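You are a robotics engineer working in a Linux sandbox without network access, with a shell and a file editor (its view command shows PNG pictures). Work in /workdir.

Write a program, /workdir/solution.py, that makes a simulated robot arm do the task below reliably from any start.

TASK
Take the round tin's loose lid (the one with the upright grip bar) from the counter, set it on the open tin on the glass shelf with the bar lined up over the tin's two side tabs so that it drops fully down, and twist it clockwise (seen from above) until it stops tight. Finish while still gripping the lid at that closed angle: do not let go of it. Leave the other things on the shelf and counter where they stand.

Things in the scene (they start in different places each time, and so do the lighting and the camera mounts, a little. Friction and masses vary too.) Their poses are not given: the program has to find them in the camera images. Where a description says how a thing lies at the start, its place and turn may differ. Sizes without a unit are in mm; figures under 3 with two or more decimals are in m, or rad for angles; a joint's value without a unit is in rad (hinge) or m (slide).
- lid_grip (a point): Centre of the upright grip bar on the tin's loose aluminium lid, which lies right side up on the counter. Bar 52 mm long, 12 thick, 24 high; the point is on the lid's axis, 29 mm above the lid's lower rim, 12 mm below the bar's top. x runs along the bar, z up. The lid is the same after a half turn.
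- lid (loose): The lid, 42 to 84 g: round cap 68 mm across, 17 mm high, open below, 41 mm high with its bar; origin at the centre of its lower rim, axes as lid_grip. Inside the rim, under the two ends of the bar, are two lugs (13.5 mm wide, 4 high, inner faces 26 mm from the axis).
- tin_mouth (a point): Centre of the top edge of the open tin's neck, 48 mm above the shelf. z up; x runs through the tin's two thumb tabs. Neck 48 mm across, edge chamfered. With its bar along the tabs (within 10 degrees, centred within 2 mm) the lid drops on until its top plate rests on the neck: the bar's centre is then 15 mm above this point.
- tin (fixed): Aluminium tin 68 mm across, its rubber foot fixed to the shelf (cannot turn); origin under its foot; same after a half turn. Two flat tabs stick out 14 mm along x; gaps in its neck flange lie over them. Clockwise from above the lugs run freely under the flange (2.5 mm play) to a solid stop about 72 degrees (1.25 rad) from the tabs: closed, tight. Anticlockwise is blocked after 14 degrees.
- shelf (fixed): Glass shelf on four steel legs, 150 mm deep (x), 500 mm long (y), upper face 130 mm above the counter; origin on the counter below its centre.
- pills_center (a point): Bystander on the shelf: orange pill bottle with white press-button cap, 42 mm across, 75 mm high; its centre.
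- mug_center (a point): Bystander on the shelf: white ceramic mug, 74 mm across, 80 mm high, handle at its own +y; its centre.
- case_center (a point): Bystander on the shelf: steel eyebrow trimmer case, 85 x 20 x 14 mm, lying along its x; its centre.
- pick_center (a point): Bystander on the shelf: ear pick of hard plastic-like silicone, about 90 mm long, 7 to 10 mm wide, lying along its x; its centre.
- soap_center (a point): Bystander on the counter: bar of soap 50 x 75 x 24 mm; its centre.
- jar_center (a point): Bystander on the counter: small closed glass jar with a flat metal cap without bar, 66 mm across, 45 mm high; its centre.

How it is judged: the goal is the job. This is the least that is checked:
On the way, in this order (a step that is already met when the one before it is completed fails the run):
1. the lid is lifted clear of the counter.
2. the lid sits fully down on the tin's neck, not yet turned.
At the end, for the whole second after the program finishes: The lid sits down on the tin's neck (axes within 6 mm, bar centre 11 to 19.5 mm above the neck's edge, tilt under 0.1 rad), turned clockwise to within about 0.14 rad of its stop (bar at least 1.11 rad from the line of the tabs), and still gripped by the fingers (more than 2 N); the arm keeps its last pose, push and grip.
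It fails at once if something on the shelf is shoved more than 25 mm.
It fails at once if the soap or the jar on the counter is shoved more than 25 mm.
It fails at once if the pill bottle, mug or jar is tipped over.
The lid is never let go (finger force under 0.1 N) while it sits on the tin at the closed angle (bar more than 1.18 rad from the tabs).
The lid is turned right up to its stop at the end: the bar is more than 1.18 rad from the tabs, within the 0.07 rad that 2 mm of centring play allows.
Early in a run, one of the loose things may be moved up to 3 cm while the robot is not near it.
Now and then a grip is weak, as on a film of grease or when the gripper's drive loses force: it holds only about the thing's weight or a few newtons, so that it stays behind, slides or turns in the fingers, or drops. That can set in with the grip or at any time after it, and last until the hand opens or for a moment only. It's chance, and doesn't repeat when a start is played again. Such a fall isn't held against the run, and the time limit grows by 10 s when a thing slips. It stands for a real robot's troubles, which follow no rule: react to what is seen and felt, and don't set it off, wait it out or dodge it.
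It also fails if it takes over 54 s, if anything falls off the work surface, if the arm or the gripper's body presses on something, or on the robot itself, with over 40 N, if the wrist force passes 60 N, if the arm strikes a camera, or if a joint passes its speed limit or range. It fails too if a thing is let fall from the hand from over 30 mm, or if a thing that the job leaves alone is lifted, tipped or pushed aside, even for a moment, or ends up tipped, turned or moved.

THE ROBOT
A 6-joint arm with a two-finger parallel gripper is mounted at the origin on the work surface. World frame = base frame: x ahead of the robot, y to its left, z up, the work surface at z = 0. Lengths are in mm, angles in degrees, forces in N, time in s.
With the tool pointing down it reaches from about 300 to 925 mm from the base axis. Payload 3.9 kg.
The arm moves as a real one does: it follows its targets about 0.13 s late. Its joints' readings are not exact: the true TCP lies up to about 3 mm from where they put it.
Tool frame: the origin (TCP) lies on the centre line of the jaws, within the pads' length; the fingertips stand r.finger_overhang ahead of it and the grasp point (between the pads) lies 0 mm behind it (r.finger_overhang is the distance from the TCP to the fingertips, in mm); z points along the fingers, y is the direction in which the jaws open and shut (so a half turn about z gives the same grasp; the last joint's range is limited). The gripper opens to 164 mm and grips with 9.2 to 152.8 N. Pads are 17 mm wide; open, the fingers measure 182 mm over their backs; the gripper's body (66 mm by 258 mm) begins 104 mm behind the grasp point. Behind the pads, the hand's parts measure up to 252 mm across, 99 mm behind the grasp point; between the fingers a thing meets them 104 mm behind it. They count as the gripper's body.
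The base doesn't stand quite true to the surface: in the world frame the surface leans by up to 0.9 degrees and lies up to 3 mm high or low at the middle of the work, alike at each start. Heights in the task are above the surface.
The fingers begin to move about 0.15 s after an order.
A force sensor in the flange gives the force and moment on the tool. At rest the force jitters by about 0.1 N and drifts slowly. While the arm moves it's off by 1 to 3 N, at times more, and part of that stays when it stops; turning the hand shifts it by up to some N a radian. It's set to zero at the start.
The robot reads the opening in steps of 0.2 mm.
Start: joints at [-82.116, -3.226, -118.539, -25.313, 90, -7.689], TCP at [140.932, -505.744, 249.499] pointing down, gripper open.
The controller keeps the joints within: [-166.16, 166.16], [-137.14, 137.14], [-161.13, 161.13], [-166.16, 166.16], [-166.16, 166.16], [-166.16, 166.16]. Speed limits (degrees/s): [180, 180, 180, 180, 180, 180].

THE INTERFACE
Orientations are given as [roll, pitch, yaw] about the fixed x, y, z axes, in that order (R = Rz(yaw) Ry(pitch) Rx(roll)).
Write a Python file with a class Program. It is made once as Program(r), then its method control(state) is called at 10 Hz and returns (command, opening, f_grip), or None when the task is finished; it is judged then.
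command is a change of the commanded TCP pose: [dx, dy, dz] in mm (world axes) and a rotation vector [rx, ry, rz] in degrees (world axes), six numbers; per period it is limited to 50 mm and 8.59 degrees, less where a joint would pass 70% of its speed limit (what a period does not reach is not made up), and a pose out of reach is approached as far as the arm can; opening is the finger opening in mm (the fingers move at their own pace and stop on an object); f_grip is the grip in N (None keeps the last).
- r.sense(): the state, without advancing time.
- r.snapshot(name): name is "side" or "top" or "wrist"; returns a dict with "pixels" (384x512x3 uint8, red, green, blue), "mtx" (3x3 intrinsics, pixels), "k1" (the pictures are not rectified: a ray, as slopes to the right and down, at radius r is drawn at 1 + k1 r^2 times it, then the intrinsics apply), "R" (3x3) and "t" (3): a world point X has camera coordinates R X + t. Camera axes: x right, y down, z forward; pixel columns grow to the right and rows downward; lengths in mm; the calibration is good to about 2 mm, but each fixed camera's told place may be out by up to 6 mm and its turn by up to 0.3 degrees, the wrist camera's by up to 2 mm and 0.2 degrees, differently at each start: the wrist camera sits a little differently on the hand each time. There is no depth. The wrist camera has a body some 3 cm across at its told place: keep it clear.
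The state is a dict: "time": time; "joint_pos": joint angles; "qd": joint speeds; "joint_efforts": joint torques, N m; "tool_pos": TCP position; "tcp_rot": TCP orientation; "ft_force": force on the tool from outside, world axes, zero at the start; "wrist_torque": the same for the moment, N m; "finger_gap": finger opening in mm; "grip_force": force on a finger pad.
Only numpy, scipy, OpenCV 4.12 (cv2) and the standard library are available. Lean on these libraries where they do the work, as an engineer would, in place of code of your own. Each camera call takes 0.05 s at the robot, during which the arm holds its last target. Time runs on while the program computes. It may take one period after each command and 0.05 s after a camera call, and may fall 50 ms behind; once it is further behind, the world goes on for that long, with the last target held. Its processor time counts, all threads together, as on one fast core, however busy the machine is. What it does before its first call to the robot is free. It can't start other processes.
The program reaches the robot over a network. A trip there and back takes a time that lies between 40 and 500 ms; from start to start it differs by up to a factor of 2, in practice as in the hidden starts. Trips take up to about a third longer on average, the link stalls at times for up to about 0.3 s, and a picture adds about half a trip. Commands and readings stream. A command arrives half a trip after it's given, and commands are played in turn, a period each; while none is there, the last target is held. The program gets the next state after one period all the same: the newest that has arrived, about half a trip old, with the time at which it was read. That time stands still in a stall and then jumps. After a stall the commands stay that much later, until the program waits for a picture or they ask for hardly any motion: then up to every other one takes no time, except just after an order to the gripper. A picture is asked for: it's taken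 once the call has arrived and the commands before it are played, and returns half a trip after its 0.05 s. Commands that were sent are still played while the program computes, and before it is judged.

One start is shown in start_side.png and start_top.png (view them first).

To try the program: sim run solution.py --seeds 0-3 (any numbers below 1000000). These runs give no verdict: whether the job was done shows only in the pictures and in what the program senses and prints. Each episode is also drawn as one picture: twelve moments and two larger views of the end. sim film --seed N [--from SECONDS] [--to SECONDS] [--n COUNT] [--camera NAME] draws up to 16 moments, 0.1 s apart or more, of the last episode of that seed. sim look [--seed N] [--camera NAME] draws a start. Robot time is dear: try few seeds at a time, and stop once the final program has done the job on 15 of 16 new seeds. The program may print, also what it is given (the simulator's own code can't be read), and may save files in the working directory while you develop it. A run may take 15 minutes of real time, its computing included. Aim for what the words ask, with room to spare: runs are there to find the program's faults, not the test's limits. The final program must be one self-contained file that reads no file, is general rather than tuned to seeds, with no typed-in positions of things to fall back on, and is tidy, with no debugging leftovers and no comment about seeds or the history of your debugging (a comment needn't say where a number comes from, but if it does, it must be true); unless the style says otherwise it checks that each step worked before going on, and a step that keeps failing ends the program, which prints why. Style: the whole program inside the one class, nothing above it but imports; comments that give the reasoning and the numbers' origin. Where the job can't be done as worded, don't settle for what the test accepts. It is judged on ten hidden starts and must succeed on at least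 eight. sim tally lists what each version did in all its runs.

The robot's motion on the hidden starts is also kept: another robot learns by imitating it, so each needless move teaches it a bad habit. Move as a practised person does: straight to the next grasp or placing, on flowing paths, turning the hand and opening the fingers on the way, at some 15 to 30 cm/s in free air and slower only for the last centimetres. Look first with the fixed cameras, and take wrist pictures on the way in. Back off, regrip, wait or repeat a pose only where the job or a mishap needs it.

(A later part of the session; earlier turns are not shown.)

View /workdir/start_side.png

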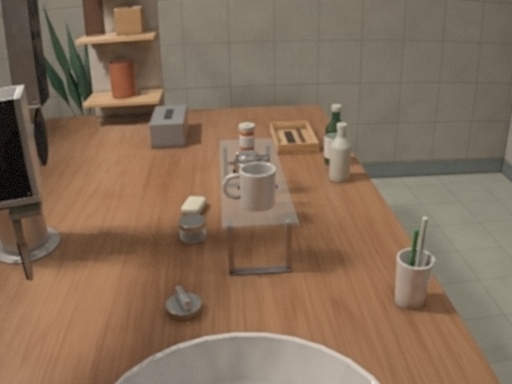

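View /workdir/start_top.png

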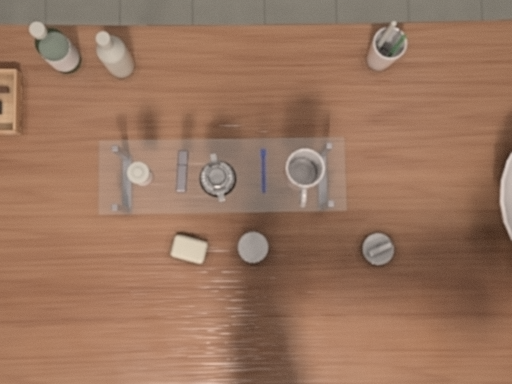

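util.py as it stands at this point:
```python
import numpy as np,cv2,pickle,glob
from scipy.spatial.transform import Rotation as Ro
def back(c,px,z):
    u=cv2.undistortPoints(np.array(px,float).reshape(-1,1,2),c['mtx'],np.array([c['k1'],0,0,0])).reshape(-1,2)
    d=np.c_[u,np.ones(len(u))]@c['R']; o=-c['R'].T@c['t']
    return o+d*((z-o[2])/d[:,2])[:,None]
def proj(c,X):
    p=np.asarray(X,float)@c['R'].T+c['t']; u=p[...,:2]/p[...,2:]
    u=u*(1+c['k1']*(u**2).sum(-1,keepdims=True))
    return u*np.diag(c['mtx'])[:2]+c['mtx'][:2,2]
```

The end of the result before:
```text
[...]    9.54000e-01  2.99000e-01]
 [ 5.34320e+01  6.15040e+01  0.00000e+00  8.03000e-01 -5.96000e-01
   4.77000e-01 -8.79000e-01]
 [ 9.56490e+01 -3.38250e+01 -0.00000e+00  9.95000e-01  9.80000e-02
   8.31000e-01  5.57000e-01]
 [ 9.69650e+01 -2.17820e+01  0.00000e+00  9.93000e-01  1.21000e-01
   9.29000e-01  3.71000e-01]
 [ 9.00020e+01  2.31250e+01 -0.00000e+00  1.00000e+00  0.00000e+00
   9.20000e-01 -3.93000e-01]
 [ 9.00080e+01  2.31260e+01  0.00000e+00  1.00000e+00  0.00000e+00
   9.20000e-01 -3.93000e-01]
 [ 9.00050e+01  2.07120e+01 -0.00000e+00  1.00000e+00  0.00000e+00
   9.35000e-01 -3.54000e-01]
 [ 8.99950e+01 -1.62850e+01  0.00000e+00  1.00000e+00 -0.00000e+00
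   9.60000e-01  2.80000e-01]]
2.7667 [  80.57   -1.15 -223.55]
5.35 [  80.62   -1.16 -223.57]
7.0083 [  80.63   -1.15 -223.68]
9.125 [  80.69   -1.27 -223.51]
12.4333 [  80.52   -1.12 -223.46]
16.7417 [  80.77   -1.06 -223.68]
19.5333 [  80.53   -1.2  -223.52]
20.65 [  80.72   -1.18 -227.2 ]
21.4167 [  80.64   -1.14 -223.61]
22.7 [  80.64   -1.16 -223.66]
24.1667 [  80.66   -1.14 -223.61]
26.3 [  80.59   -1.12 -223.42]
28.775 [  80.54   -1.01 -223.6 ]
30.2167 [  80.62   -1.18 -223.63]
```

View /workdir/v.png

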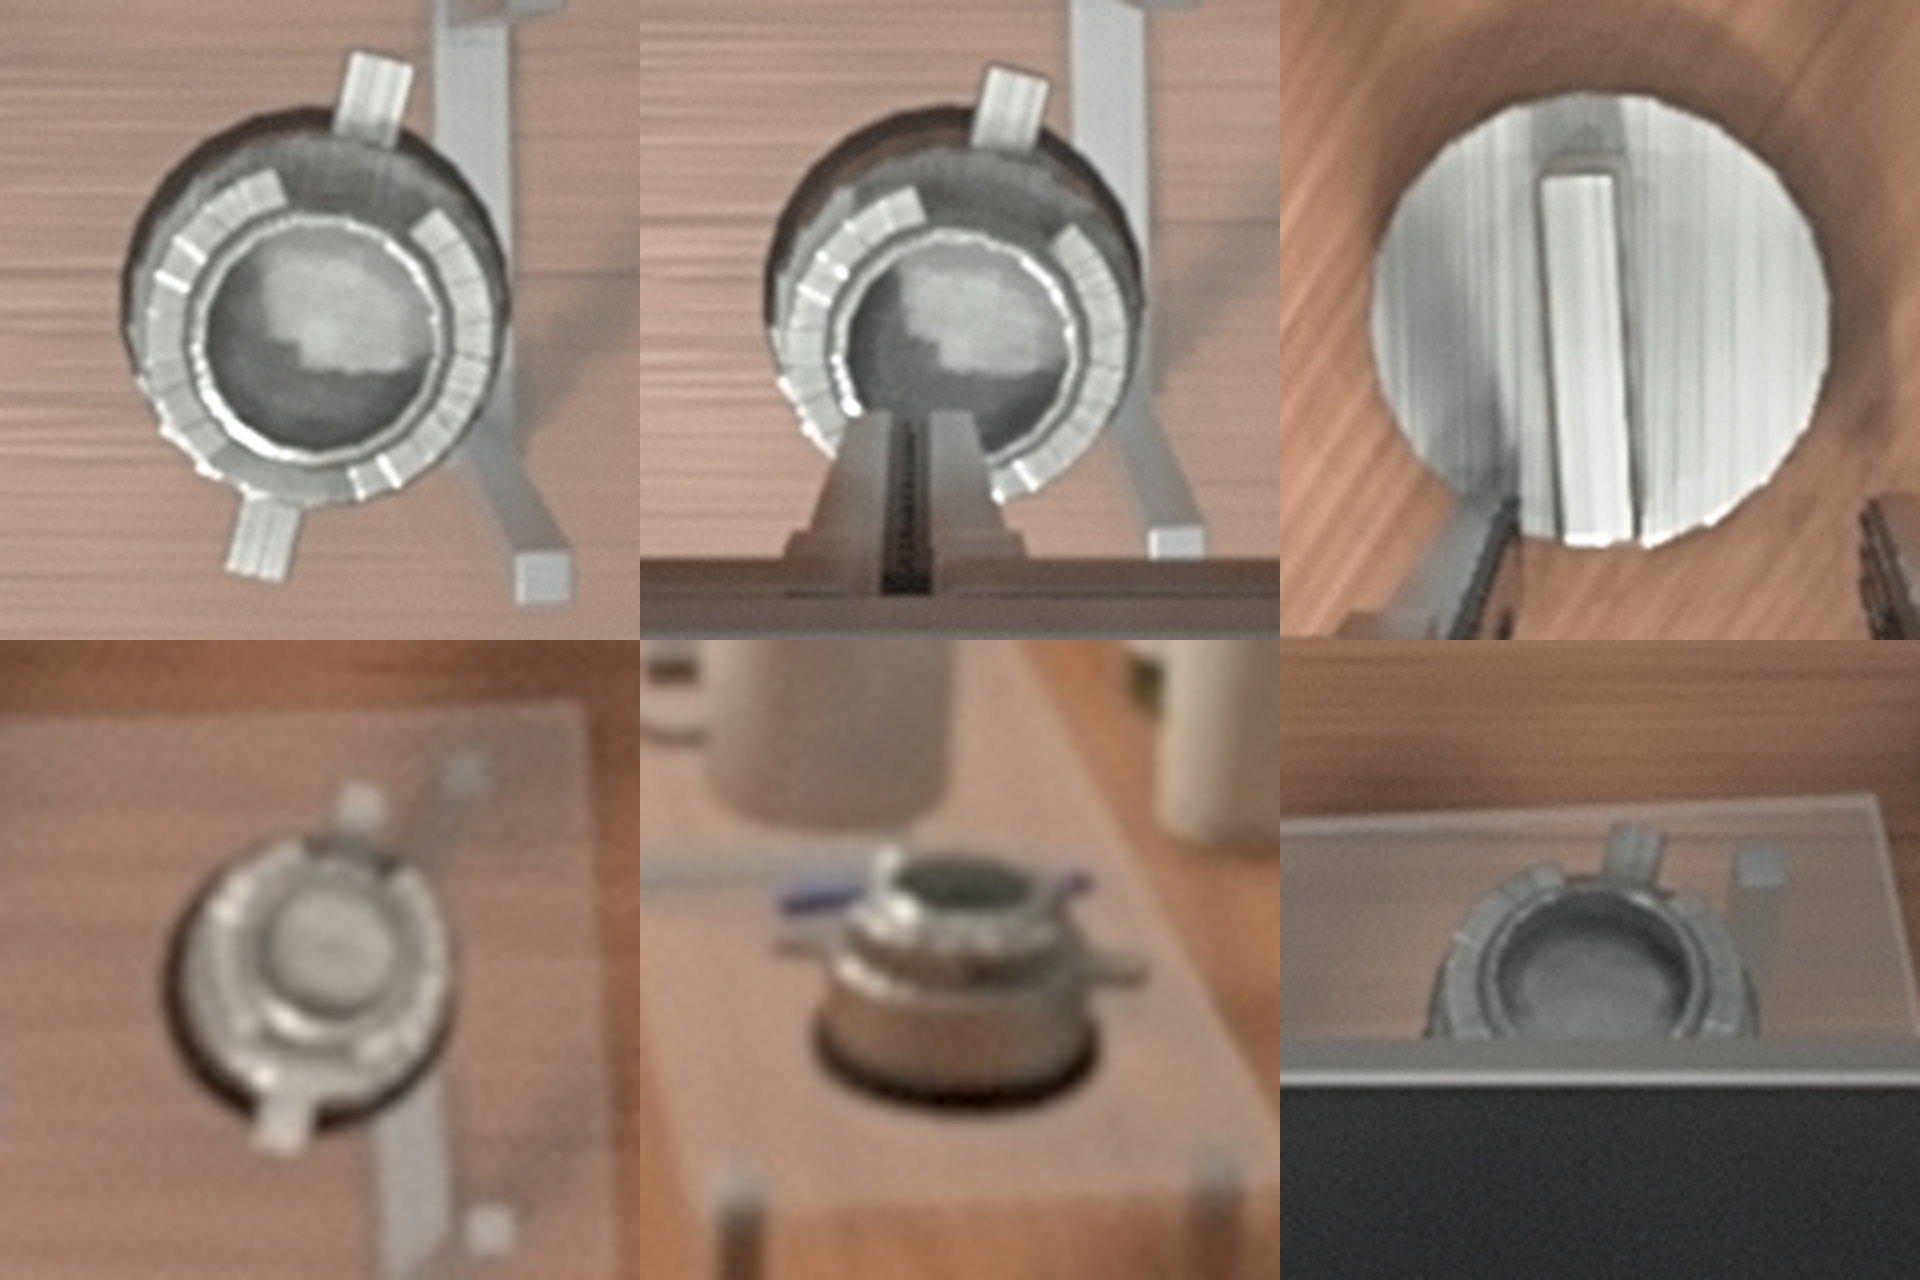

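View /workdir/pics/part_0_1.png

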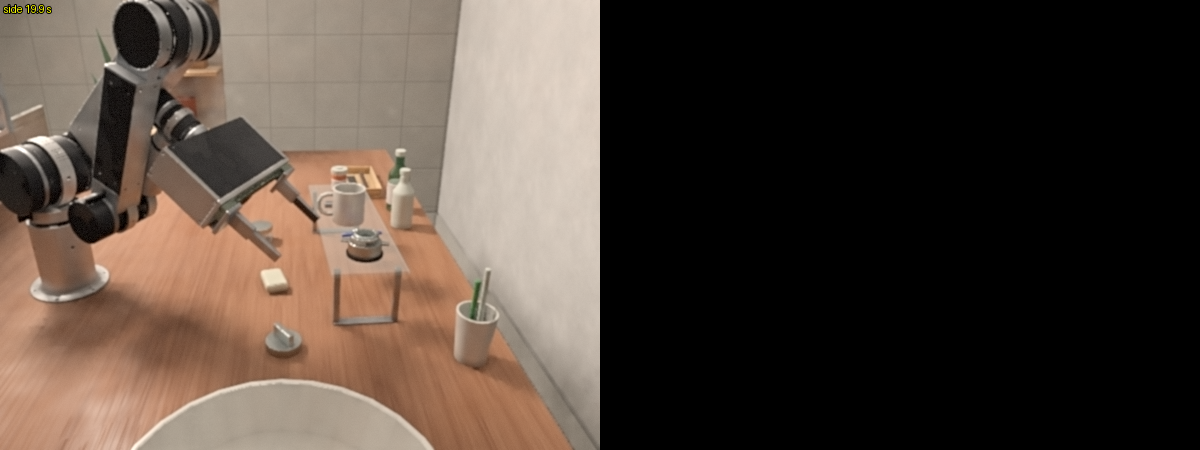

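```bash
cd /workdir; cat >> util.py <<'E'
def rot(yaw,tilt): return (Ro.from_euler('z',yaw,degrees=True)*Ro.from_euler('y',-tilt,degrees=True)*Ro.from_euler('x',180,degrees=True)).as_matrix()
def ik(p,R):
    w5=p-294.29*R[:,2]; q1=np.arctan2(w5[1],w5[0])-np.arcsin(70.23/np.hypot(*w5[:2]))
    er=np.array([np.cos(q1),np.sin(q1),0]);et=np.array([-np.sin(q1),np.cos(q1),0]);ez=np.array([0,0,1.])
    a4=np.arctan2(-R[2,2],R[:,2]@er); u=er*np.sin(a4)+ez*np.cos(a4); n=er*np.cos(a4)-ez*np.sin(a4)
    q5=np.pi/2+np.arcsin(R[:,2]@et); q6=np.arctan2(-R[:,1]@u,R[:,0]@u)
    w4=w5-222.65*u; r,h=w4@er,w4[2]-273.52; d=np.hypot(r,h)
    a2=np.arctan2(r,h)-np.arccos((422.98**2+d*d-355.59**2)/(2*422.98*d)); q3=-np.arccos((d*d-422.98**2-355.59**2)/(2*422.98*355.59))
    el=ez*273.52+422.98*(er*np.sin(a2)+ez*np.cos(a2))
    return np.degrees([q1,a2,q3,a4-a2+q3,q5,q6]),dict(sh=ez*273.52,el=el,w4=w4-70.23*et,w4b=w4,w5=w5,et=et,u=u)
def ortho(c,cx,cy,z,h,s):
    g=np.arange(-h,h+1e-6,s); X,Y=np.meshgrid(cx-g,cy-g,indexing='ij')
    uv=proj(c,np.stack([X,Y,0*X+z],-1)).astype('f4'); return cv2.remap(c['pixels'],uv[...,0],uv[...,1],cv2.INTER_CUBIC)
E
python3 - <<'E'
from util import *
log,pics=pickle.load(open('d/ex1.pkl','rb'))
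for i in (90,110,130): st=log[i][0]; print(st['joint_pos'].round(1), ik(st['tool_pos'],Ro.from_euler('xyz',st['tcp_rot'],degrees=True).as_matrix())[0].round(1))
for u in (.6,.7,.8,.9,1):
    p=np.array([657,-117.4,260])*(1-u)+u*np.array([470,-231,200]); print(u,ik(p,rot(-90*(1-u),45+10*u))[0].round(1))
out=[]
for k,p in enumerate(pics):
    if p['cam']=='wrist' or k not in (6,8,10,11,13,14,16,17,19): continue
    st=p['st'];R=Ro.from_euler('xyz',st['tcp_rot'],degrees=True).as_matrix();q,J=ik(st['tool_pos'],R)
    im=cv2.resize(p['pixels'],None,fx=2,fy=2,interpolation=cv2.INTER_CUBIC)
    def line(a,b,c=(0,255,0)):
        uv=proj(p,np.linspace(a,b,10))*2+.5; cv2.polylines(im,[uv.round().astype(int)],False,c,1)
    for a,b in(('sh','el'),('el','w4'),('w4','w4b'),('w4b','w5')): line(J[a],J[b])
    line(J['w5'],st['tool_pos'])
    import itertools
    def box(lo,hi,c):
        V=list(itertools.product(*zip(lo,hi)))
        for a,b in itertools.combinations(V,2):
            if sum(x!=y for x,y in zip(a,b))==1: line(st['tool_pos']+R@a,st['tool_pos']+R@b,c)
    box((-33,-129,-240),(33,129,-104),(255,0,255)); g=st['finger_gap']/2
    box((-8.5,-g-9,-90),(8.5,-g,11),(0,255,255))
    out.append(im); print(k,p['cam'])
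cv2.imwrite('v.png',np.vstack([np.hstack(out[i:i+2]) for i in (0,2,4)])[...,::-1])
w=[p for p in pics if p['cam']=='wrist']
rows=[]
for z in (178,160):
    r=[]
    for i in (1,2,12,13):
        im=ortho(w[i],657,-122,z,60,.25)
        for g in range(0,481,40): im[g,::4]=(255,255,0); im[::4,g]=(255,255,0)
        r.append(im)
    rows.append(np.hstack(r))
cv2.imwrite('v0.png',np.vstack(rows)[...,::-1])
E
```

View /workdir/v.png

View /workdir/v0.png

```text
[  -7.6   25.1 -134.4 -110.    69.8   22.1] [  -7.6   25.1 -134.4 -110.    69.8   22.1]
[  -6.2   14.8 -124.8  -72.6   62.5   47.2] [  -6.2   14.8 -124.8  -72.6   62.5   47.2]
[ -35.2   -1.7 -126.2  -43.8   96.4  -34.7] [ -35.2   -1.7 -126.2  -43.8   96.4  -34.7]
0.6 [ -19.2   42.  -149.4 -151.2   77.    10.7]
0.7 [ -28.2   48.1 -152.8 -163.    90.9   -0.7]
0.8 [ -38.4   53.1 -155.7 -170.   106.2  -12.6]
0.9 [ -48.7   55.5 -158.2 -170.3  121.1  -26. ]
1 [ -57.7   52.5 -160.8 -160.6  133.8  -42.2]
6 side
8 side
10 side
11 top
13 side
14 top
16 side
17 top
19 side
```

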